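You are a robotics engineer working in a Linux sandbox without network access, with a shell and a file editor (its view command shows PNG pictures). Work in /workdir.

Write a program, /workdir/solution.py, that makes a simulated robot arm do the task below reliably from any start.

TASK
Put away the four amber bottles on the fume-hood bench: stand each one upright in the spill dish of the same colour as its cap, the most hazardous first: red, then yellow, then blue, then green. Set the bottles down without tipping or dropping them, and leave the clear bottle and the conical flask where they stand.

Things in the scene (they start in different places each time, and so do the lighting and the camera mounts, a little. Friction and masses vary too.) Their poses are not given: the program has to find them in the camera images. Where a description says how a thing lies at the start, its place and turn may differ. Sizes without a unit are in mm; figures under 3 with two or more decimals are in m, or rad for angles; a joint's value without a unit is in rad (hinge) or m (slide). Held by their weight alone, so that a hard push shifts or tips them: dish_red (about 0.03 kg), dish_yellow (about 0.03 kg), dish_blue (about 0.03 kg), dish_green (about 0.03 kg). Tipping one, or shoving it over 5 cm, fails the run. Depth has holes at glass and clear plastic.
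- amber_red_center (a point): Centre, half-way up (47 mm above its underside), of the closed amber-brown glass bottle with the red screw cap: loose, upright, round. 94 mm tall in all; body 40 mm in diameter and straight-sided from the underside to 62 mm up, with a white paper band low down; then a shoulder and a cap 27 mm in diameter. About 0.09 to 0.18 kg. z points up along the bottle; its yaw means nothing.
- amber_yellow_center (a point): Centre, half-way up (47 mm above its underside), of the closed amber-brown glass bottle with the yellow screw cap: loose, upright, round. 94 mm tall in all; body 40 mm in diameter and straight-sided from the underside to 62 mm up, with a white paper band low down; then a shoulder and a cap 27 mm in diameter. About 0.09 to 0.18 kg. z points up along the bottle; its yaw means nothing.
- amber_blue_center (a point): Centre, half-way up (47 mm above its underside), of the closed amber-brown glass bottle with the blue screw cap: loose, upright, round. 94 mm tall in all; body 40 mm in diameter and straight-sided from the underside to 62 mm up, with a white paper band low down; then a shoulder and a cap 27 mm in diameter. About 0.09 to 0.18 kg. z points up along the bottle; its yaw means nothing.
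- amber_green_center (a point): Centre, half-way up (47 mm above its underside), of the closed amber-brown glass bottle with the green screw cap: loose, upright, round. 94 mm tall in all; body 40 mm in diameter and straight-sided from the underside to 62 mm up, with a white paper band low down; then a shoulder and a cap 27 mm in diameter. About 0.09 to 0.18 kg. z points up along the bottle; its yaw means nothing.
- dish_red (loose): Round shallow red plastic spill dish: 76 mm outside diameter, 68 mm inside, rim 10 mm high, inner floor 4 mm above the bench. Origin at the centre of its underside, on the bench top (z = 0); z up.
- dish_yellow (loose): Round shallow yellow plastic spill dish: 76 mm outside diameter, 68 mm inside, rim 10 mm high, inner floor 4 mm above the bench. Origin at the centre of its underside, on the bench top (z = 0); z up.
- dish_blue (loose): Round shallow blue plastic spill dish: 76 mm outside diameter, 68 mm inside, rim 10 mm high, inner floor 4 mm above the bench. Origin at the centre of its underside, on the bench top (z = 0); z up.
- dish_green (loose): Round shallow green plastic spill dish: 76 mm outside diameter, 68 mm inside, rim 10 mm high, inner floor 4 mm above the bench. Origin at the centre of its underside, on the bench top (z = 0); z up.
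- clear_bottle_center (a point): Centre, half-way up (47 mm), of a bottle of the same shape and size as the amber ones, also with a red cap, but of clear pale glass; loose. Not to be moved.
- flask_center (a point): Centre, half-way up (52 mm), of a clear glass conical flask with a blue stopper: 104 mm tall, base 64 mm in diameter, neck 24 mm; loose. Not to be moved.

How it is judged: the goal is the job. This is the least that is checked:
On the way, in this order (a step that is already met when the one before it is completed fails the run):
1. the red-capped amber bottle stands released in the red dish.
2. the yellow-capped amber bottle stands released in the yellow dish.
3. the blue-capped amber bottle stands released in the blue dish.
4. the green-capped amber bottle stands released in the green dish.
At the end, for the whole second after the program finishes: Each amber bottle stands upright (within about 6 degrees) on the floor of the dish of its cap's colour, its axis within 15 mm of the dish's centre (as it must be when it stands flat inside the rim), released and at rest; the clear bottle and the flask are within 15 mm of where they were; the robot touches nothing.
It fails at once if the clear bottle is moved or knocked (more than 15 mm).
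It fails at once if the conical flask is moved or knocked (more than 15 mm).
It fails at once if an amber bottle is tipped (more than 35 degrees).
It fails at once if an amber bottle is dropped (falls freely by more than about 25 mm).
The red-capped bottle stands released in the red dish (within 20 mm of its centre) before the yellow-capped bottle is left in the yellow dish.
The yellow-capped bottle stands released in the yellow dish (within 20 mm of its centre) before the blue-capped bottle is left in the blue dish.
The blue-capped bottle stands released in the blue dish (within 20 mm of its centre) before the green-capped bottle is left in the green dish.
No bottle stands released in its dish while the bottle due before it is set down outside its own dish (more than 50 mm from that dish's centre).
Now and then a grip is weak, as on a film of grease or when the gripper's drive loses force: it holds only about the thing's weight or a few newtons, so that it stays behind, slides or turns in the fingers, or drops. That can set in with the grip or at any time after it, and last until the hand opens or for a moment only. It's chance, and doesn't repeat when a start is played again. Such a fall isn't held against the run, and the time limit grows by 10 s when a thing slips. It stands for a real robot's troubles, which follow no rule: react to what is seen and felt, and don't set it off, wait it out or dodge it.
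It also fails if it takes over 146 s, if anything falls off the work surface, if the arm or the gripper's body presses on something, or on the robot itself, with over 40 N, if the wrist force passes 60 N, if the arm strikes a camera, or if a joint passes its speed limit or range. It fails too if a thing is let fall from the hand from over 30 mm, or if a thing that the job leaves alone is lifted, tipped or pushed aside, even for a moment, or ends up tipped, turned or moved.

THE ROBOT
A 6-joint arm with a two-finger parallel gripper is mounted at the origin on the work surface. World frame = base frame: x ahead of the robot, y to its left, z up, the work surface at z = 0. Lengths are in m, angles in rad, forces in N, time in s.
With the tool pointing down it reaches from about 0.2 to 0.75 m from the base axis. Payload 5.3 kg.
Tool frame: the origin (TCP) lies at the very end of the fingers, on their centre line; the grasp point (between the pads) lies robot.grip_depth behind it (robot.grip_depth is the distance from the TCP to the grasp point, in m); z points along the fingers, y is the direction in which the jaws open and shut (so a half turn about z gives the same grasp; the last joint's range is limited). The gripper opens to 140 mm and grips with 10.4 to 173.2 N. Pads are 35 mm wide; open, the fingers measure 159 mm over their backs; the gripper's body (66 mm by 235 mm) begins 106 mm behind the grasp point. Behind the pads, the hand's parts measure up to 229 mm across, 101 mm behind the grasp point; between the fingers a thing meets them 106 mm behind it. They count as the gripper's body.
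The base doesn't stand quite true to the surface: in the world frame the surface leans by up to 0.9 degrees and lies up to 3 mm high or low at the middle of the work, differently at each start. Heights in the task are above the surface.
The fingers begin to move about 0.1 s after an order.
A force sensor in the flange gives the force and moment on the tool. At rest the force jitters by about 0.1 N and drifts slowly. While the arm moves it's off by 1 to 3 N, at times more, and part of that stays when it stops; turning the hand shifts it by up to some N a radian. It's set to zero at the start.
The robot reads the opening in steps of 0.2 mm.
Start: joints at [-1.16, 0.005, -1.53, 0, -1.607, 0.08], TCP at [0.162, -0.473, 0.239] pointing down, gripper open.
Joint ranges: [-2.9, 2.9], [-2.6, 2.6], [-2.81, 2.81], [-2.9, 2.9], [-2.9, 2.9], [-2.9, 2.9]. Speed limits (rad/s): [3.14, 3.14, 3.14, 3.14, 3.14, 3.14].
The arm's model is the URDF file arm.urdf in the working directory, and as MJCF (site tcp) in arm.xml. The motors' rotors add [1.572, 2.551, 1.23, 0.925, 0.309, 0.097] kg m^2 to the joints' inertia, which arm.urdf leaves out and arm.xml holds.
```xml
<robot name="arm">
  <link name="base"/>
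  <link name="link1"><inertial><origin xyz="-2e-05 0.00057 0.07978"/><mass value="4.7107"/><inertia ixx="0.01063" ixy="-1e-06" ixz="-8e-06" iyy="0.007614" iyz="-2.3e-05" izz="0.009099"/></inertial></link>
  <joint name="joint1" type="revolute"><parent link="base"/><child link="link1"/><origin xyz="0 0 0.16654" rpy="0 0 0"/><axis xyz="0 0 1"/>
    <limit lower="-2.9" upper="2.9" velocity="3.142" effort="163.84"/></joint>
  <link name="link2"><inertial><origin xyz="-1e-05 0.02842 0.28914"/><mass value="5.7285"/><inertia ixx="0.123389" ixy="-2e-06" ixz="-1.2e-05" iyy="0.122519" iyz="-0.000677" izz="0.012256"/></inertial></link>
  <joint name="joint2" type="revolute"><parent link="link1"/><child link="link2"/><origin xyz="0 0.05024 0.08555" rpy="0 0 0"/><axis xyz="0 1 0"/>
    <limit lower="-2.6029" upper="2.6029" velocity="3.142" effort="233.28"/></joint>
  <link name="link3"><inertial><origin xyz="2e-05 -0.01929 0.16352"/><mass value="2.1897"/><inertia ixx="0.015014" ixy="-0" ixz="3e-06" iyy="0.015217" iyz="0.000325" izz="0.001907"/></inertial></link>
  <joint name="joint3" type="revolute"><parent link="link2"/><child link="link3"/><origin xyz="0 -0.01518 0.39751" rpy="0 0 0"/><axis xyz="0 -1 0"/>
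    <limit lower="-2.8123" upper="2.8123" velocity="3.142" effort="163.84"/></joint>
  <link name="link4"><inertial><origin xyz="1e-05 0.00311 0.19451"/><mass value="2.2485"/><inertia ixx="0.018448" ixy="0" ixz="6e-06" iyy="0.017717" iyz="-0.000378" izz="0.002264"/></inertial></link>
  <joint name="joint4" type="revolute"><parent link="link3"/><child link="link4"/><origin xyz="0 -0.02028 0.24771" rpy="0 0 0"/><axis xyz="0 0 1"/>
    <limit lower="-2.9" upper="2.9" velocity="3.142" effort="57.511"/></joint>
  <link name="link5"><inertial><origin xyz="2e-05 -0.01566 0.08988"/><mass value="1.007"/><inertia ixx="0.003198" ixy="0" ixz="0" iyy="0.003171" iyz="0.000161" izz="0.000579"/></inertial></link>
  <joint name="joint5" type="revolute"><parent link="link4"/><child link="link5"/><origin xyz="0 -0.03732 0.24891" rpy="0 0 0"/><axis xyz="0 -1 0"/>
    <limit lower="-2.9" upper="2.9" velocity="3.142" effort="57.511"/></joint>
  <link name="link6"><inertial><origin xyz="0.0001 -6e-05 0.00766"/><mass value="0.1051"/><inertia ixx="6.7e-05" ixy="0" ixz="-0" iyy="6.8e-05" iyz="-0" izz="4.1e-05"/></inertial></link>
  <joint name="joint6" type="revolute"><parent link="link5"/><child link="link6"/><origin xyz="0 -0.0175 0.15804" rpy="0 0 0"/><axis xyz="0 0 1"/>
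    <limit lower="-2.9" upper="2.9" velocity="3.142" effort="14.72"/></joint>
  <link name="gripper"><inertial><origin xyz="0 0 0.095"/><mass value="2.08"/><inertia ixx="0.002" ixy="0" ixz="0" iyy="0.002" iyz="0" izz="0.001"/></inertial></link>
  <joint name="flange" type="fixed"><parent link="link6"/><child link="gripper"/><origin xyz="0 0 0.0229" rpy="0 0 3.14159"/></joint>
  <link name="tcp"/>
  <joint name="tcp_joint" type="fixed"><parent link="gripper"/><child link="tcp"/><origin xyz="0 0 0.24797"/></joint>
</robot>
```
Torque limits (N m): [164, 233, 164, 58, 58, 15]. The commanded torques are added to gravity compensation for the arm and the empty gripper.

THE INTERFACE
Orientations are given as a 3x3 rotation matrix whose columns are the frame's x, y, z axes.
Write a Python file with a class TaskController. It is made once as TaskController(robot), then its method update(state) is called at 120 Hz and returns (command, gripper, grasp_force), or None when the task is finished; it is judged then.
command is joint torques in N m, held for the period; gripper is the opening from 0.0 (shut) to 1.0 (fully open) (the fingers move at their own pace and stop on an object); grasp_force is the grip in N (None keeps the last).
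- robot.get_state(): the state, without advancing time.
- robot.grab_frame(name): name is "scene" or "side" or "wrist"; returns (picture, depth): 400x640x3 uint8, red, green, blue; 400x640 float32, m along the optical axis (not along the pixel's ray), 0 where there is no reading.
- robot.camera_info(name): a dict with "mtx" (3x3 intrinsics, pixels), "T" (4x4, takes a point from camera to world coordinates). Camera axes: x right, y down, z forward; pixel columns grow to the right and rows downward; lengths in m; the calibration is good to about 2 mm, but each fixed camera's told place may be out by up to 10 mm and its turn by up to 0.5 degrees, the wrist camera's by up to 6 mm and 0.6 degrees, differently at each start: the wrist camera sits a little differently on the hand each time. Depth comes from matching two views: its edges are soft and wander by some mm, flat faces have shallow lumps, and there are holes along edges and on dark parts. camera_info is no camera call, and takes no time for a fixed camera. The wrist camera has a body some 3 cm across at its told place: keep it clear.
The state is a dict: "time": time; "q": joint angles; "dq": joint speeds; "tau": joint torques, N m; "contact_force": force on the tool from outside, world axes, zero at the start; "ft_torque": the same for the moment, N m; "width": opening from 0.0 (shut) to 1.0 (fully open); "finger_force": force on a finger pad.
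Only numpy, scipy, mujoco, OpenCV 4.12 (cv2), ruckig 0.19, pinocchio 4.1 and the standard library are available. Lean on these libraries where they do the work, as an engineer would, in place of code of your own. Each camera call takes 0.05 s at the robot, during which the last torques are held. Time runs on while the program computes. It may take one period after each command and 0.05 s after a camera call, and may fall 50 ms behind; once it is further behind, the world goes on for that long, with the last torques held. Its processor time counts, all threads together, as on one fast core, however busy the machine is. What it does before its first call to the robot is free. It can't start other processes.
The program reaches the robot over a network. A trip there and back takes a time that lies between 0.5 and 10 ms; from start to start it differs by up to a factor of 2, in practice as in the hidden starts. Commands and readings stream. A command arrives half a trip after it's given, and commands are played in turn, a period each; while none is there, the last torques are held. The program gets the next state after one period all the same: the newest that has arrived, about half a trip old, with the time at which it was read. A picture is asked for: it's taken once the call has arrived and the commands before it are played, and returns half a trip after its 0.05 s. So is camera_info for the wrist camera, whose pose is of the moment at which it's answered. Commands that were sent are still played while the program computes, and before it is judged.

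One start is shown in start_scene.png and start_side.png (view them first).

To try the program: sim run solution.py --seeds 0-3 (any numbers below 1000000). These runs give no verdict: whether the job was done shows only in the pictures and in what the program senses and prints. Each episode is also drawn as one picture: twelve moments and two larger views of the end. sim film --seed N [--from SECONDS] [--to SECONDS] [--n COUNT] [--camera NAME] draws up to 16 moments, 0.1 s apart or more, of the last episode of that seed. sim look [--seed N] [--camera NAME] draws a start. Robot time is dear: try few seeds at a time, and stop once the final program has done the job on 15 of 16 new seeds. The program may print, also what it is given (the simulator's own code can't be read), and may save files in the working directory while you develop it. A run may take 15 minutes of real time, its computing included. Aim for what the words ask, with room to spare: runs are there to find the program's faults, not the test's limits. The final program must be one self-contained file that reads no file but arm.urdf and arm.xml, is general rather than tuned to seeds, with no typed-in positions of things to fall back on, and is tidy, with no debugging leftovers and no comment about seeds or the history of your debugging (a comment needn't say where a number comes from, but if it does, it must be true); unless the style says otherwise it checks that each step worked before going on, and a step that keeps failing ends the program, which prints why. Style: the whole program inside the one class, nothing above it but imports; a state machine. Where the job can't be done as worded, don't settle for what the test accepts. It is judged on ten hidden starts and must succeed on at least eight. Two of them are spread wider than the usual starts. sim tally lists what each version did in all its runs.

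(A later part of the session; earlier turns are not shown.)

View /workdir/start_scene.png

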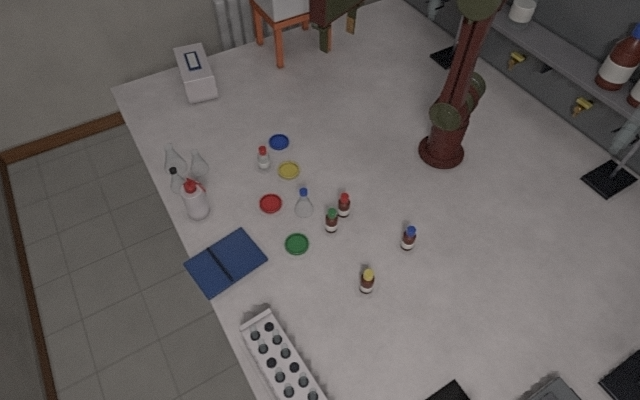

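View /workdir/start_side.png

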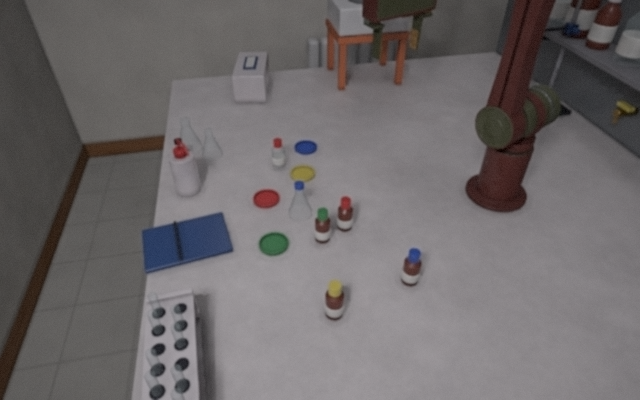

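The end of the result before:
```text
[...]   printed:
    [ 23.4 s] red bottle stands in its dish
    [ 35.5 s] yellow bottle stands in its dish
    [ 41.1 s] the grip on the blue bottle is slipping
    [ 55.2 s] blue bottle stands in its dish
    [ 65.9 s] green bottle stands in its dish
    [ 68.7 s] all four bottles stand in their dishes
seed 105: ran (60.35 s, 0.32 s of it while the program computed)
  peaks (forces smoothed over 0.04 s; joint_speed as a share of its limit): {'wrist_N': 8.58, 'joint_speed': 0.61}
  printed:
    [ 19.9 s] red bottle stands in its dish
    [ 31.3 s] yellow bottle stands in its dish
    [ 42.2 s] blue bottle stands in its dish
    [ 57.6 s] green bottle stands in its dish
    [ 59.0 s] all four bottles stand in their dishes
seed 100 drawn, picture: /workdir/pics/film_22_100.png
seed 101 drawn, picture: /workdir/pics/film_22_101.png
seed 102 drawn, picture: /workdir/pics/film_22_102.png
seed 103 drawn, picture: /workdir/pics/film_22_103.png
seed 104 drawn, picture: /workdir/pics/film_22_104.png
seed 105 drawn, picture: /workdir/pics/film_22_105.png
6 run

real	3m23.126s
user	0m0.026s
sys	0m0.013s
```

```bash
cd /workdir; cat > mon.py <<'E'
import cv2,numpy as np,glob,sys
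R=[]
for s in sys.argv[1:]:
    I=cv2.imread(sorted(glob.glob(f'pics/film_*_{s}.png'))[-1]);z=lambda a:cv2.resize(a,(480,360),interpolation=cv2.INTER_CUBIC)
    r=np.hstack([z(I[50:200,30:230]),z(I[500:650,930:1130]),z(I[765:1125,660:1140])]);cv2.putText(r,s,(5,30),0,1,(0,255,255),2);R.append(r)
cv2.imwrite('m.png',np.vstack(R))
E
python mon.py 100 101 102 103 104 105
```

View /workdir/m.png

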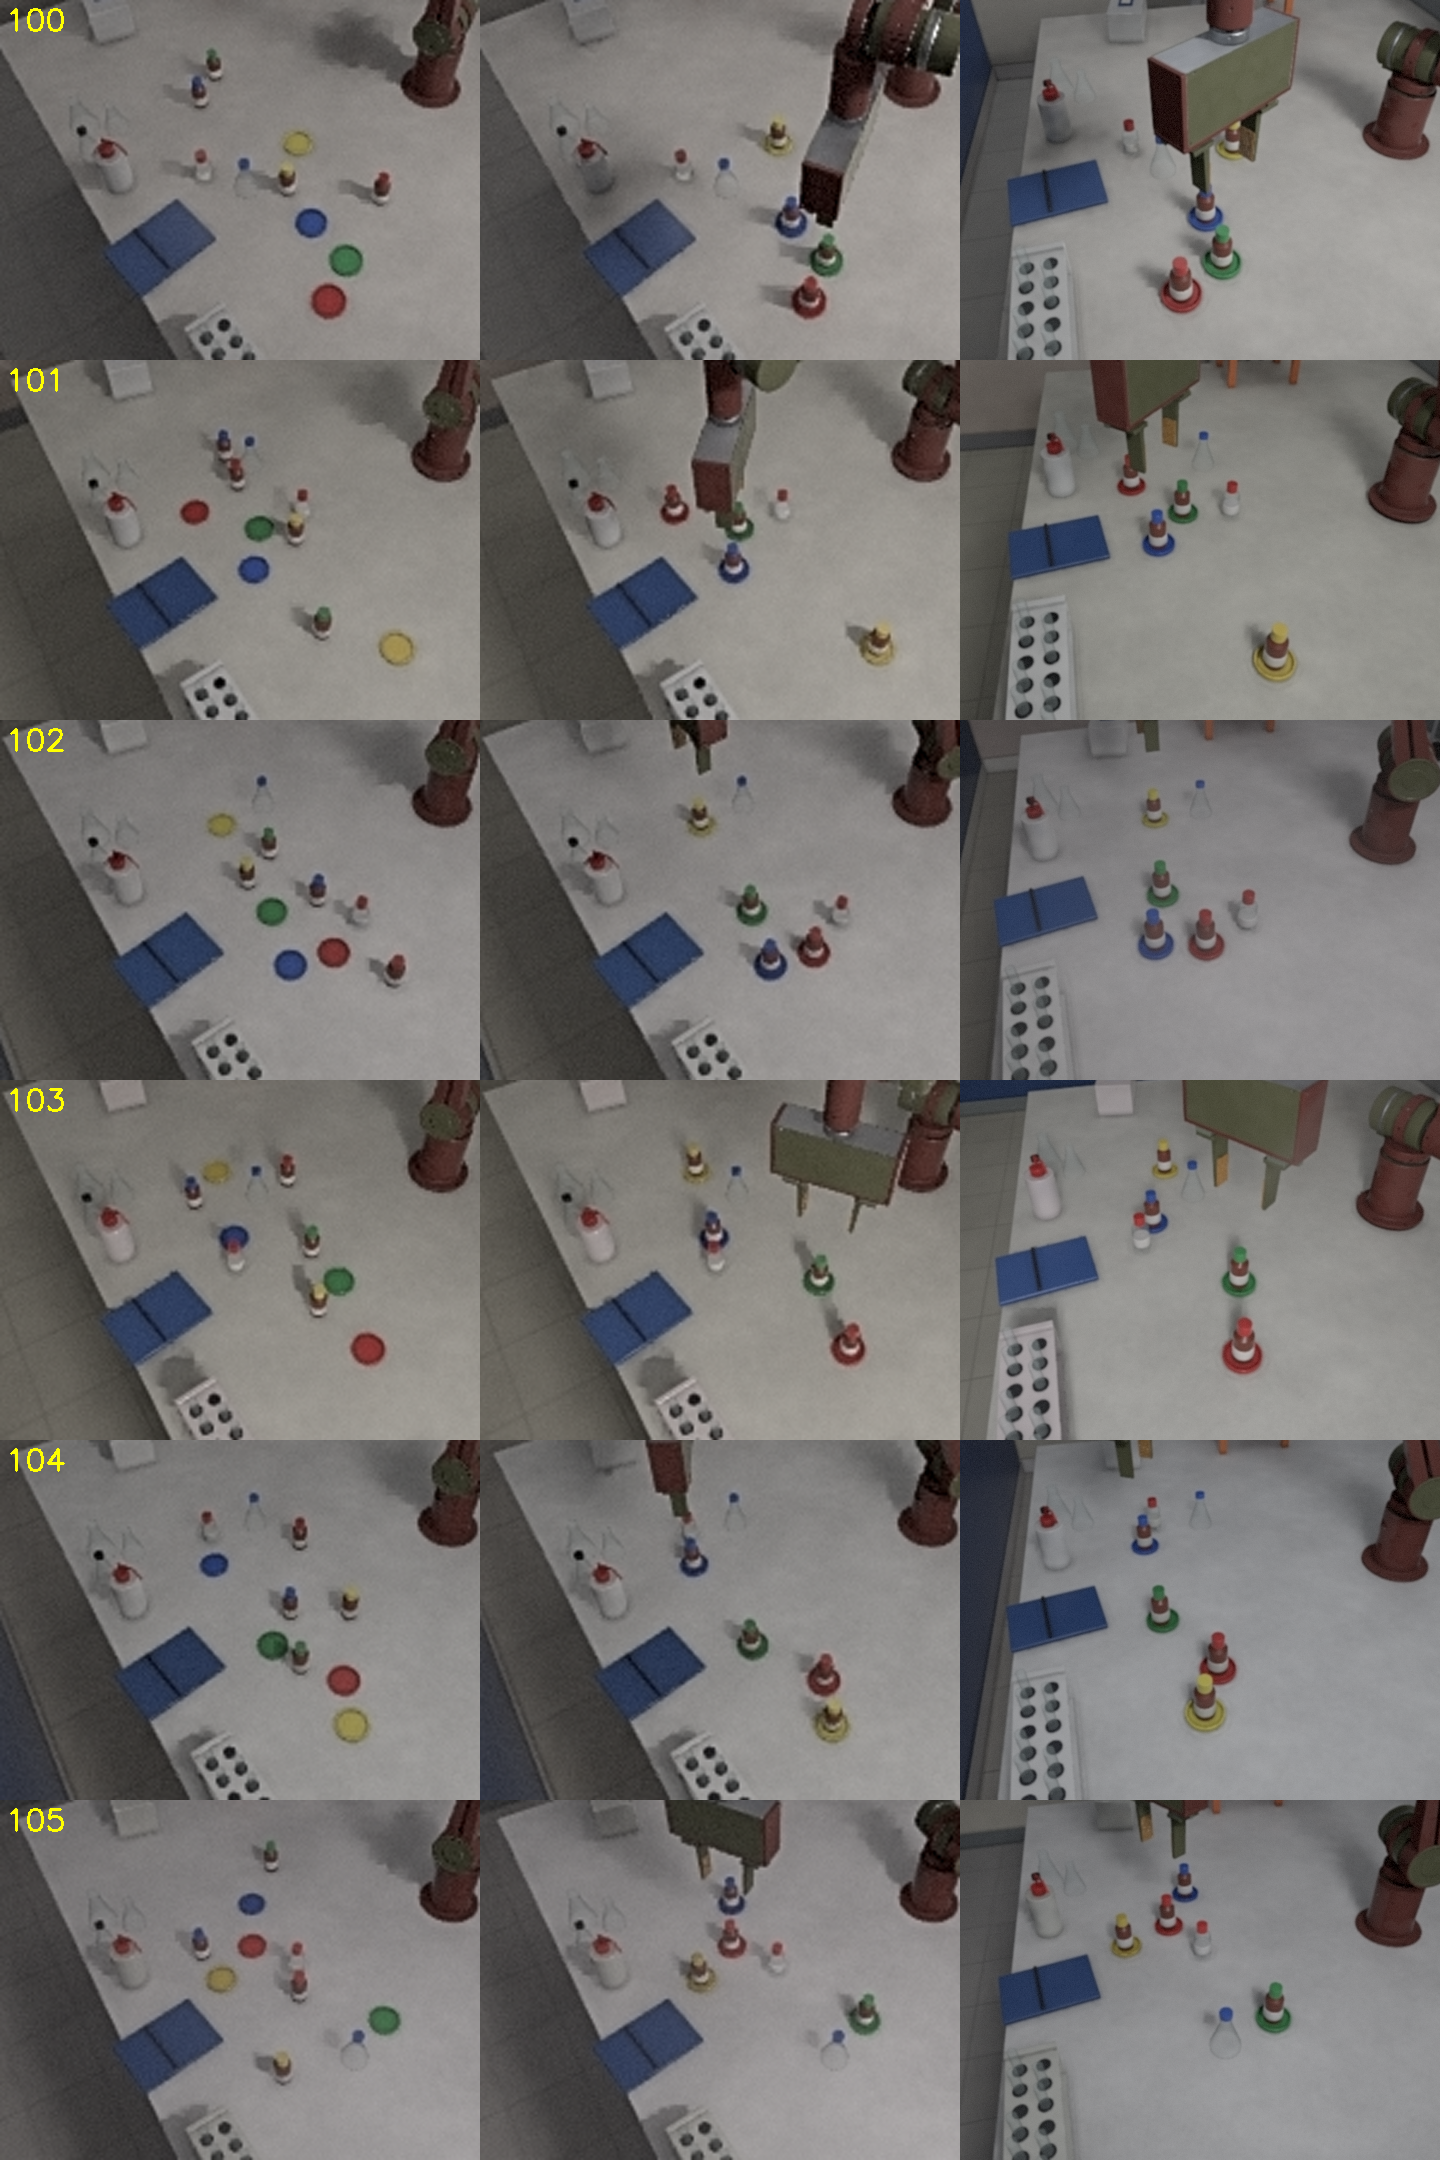

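```bash
cd /workdir; sim run solution.py --seeds 106-110 | grep -v drawn; sim run solution.py --seeds 111-115 | grep -v drawn; python mon.py 106 107 108 109 110; cp m.png m2.png; python mon.py 111 112 113 114 115
```

View /workdir/m2.png

View /workdir/m.png

```text
seed 106: ran (83.38 s, 0.28 s of it while the program computed)
  peaks (forces smoothed over 0.04 s; joint_speed as a share of its limit): {'wrist_N': 8.54, 'joint_speed': 0.61}
  printed:
    [ 25.5 s] red bottle stands in its dish
    [ 38.3 s] yellow bottle stands in its dish
    [ 49.7 s] blue bottle stands in its dish
    [ 56.8 s] the grip on the green bottle is slipping
    [ 63.3 s] searching for the green bottle
    [ 76.9 s] searching for the green bottle
    [ 79.3 s] green bottle stands in its dish
    [ 82.1 s] all four bottles stand in their dishes
seed 107: ran (60.83 s, 0.29 s of it while the program computed)
  peaks (forces smoothed over 0.04 s; joint_speed as a share of its limit): {'wrist_N': 6.61, 'joint_speed': 0.61}
  printed:
    [ 24.3 s] red bottle stands in its dish
    [ 35.2 s] yellow bottle stands in its dish
    [ 45.8 s] blue bottle stands in its dish
    [ 55.8 s] green bottle stands in its dish
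    [ 59.5 s] all four bottles stand in their dishes
seed 108: ran (67.73 s, 0.32 s of it while the program computed)
  peaks (forces smoothed over 0.04 s; joint_speed as a share of its limit): {'wrist_N': 9.78, 'joint_speed': 0.61}
  printed:
    [ 18.9 s] red bottle stands in its dish
    [ 23.6 s] no sound grip on the yellow bottle
    [ 35.7 s] yellow bottle stands in its dish
    [ 51.4 s] blue bottle stands in its dish
    [ 63.0 s] green bottle stands in its dish
    [ 66.4 s] all four bottles stand in their dishes
seed 109: ran (71.21 s, 0.23 s of it while the program computed)
  peaks (forces smoothed over 0.04 s; joint_speed as a share of its limit): {'wrist_N': 9.91, 'joint_speed': 0.61}
  printed:
    [ 26.9 s] red bottle stands in its dish
    [ 46.4 s] yellow bottle stands in its dish
    [ 57.2 s] blue bottle stands in its dish
    [ 67.3 s] green bottle stands in its dish
    [ 69.9 s] all four bottles stand in their dishes
seed 110: ran (79.23 s, 0.2 s of it while the program computed)
  peaks (forces smoothed over 0.04 s; joint_speed as a share of its limit): {'wrist_N': 9.64, 'joint_speed': 0.61}
  printed:
    [ 21.2 s] red bottle stands in its dish
    [ 37.3 s] yellow bottle stands in its dish
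    [ 42.4 s] no sound grip on the blue bottle
    [ 56.8 s] blue bottle stands in its dish
    [ 72.7 s] green bottle stands in its dish
    [ 77.9 s] all four bottles stand in their dishes
5 run
seed 111: ran (59.92 s, 0.61 s of it while the program computed)
  peaks (forces smoothed over 0.04 s; joint_speed as a share of its limit): {'wrist_N': 10.26, 'joint_speed': 0.61}
  printed:
    [ 20.7 s] red bottle stands in its dish
    [ 32.0 s] yellow bottle stands in its dish
    [ 44.0 s] blue bottle stands in its dish
    [ 55.8 s] green bottle stands in its dish
    [ 58.6 s] all four bottles stand in their dishes
seed 112: ran (60.34 s, 0.35 s of it while the program computed)
  peaks (forces smoothed over 0.04 s; joint_speed as a share of its limit): {'wrist_N': 10.58, 'joint_speed': 0.61}
  printed:
    [ 20.0 s] red bottle stands in its dish
    [ 32.1 s] yellow bottle stands in its dish
    [ 46.3 s] blue bottle stands in its dish
    [ 57.7 s] green bottle stands in its dish
    [ 59.0 s] all four bottles stand in their dishes
seed 113: ran (65.1 s, 0.45 s of it while the program computed)
  peaks (forces smoothed over 0.04 s; joint_speed as a share of its limit): {'wrist_N': 10.95, 'joint_speed': 0.61}
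  printed:
    [ 21.9 s] red bottle stands in its dish
    [ 36.8 s] yellow bottle stands in its dish
    [ 48.7 s] blue bottle stands in its dish
    [ 61.1 s] green bottle stands in its dish
    [ 63.7 s] all four bottles stand in their dishes
seed 114: ran (65.02 s, 0.23 s of it while the program computed)
  peaks (forces smoothed over 0.04 s; joint_speed as a share of its limit): {'wrist_N': 10.46, 'joint_speed': 0.61}
  printed:
    [ 12.8 s] no sound grip on the red bottle
    [ 27.4 s] red bottle stands in its dish
    [ 38.4 s] yellow bottle stands in its dish
    [ 49.6 s] blue bottle stands in its dish
    [ 61.2 s] green bottle stands in its dish
    [ 63.7 s] all four bottles stand in their dishes
seed 115: ran (57.28 s, 0.12 s of it while the program computed)
  peaks (forces smoothed over 0.04 s; joint_speed as a share of its limit): {'wrist_N': 8.67, 'joint_speed': 0.61}
  printed:
    [ 18.7 s] red bottle stands in its dish
    [ 33.3 s] yellow bottle stands in its dish
    [ 44.1 s] blue bottle stands in its dish
    [ 54.8 s] green bottle stands in its dish
    [ 55.9 s] all four bottles stand in their dishes
5 run
```

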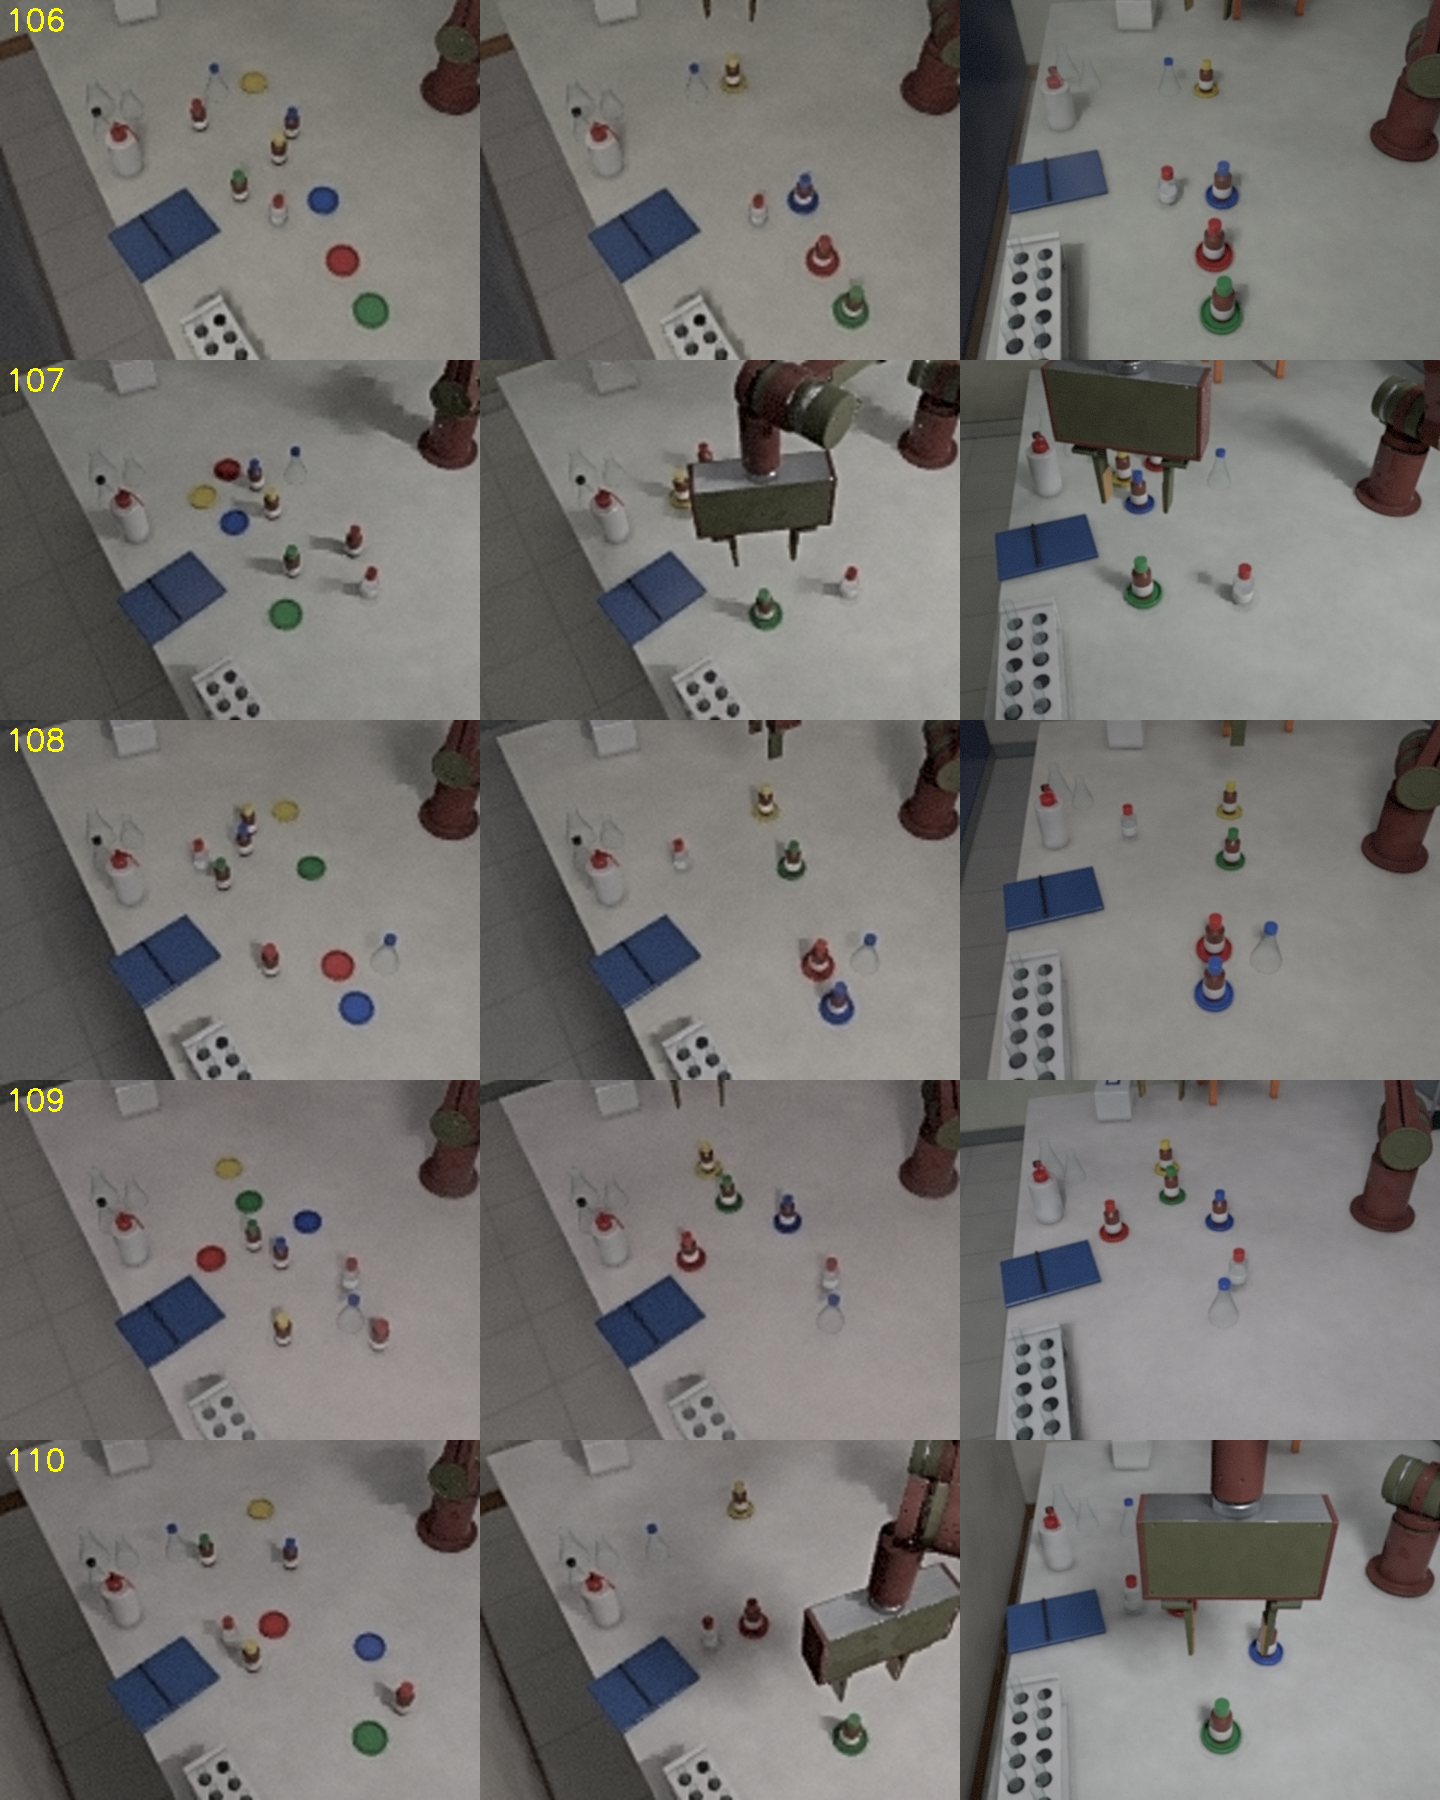

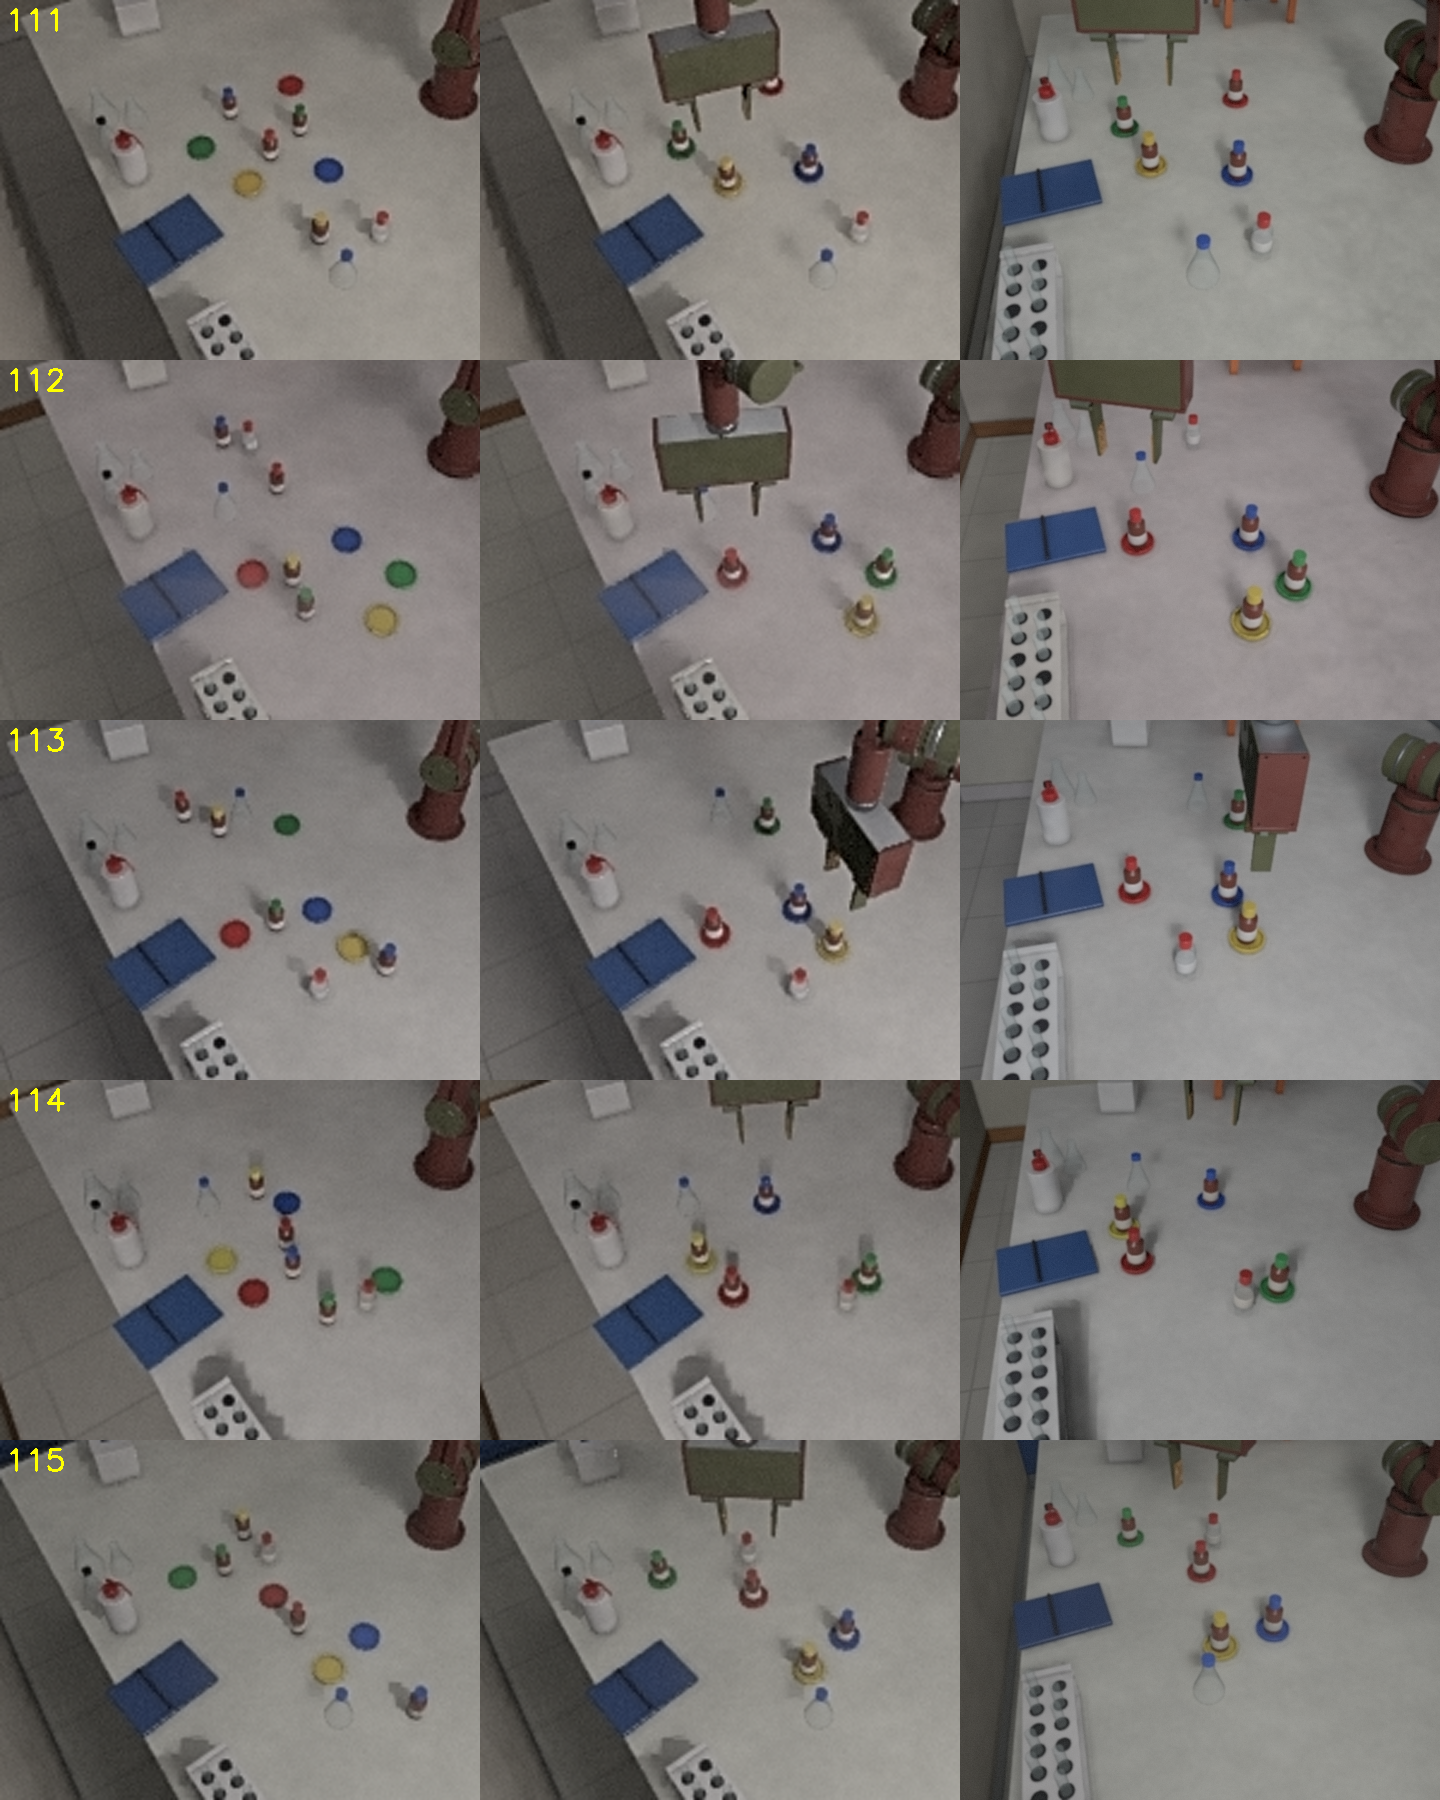

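```bash
cd /workdir; sim film --seed 106 --from 56 --to 80 --n 16 --camera wrist | tee /tmp/o; cp $(sed 's/picture: //' /tmp/o) m.png; sim tally
```

View /workdir/m.png

```text
picture: /workdir/pics/part_3_106.png
version 1, probe.py: 3 runs, on seeds 1-3; peak wrist force 2 N, highest fall 0 mm, largest shift of a thing to be left alone 0 mm
version 2, dev.py: 1 runs, on seeds 3; peak wrist force 10 N, highest fall 0 mm, largest shift of a thing to be left alone 0 mm
version 3, dev.py: 2 runs, on seeds 4-5; peak wrist force 8 N, highest fall 0 mm, largest shift of a thing to be left alone 0 mm
version 4, dev.py: 4 runs, on seeds 6-9; peak wrist force 10 N, highest fall 0 mm, largest shift of a thing to be left alone 0 mm
version 5, inj1.py: 2 runs, on seeds 8-9; peak wrist force 12 N, highest fall 8 mm, largest shift of a thing to be left alone 0 mm
version 6, inj2.py: 2 runs, on seeds 10-11; peak wrist force 9 N, highest fall 10 mm, largest shift of a thing to be left alone 0 mm
version 7, inj2.py: 1 runs, on seeds 11; peak wrist force 9 N, highest fall 3 mm, largest shift of a thing to be left alone 0 mm
version 8, inj3.py: 1 runs, on seeds 12; peak wrist force 10 N, highest fall 6 mm, largest shift of a thing to be left alone 0 mm
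version 9, solution.py as it stands: 16 runs, on seeds 100-115; peak wrist force 11 N, highest fall 0 mm, largest shift of a thing to be left alone 0 mm
```

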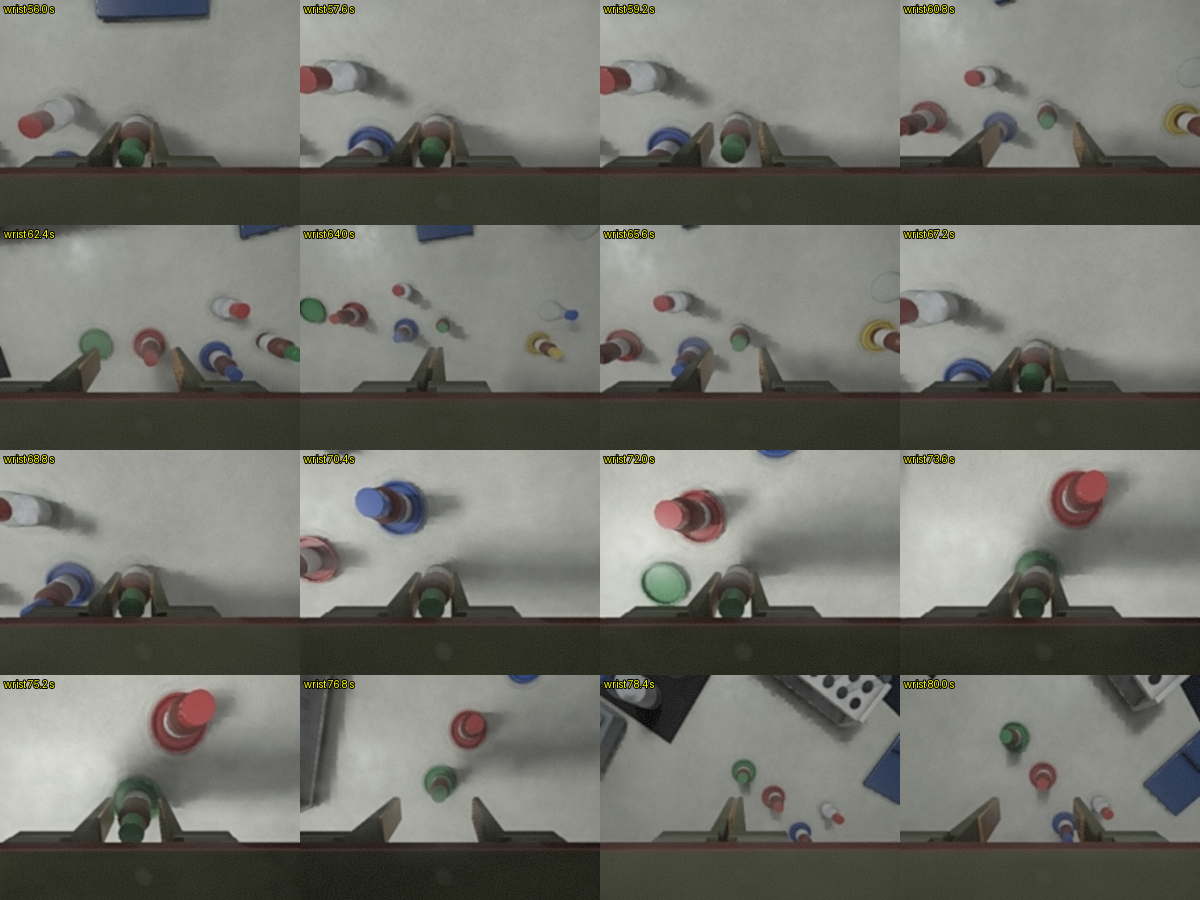

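```bash
cd /workdir; rm -rf data __pycache__ e?.py ed.py off*.py inj*.py dev*.py probe.py an.py fit.py prof.py v.py mon.py m.png m2.png; ls; grep -n -i 'seed' solution.py; sim tally | tail -1
```

```text
arm.urdf
arm.xml
pics
solution.py
start_scene.png
start_side.png
205:        gripped = yield from self.take(self.solve(way_in, self.seed(way_in[0])), self.GRASP_OPENING)
559:                approach = self.solve(way_in, self.seed(way_in[0]), strict=False)
994:    def seed(self, pose):
1027:        yield from self.travel_to_joints(self.solve([pose], self.seed(pose))[0])
version 9, solution.py as it stands: 16 runs, on seeds 100-115; peak wrist force 11 N, highest fall 0 mm, largest shift of a thing to be left alone 0 mm
```

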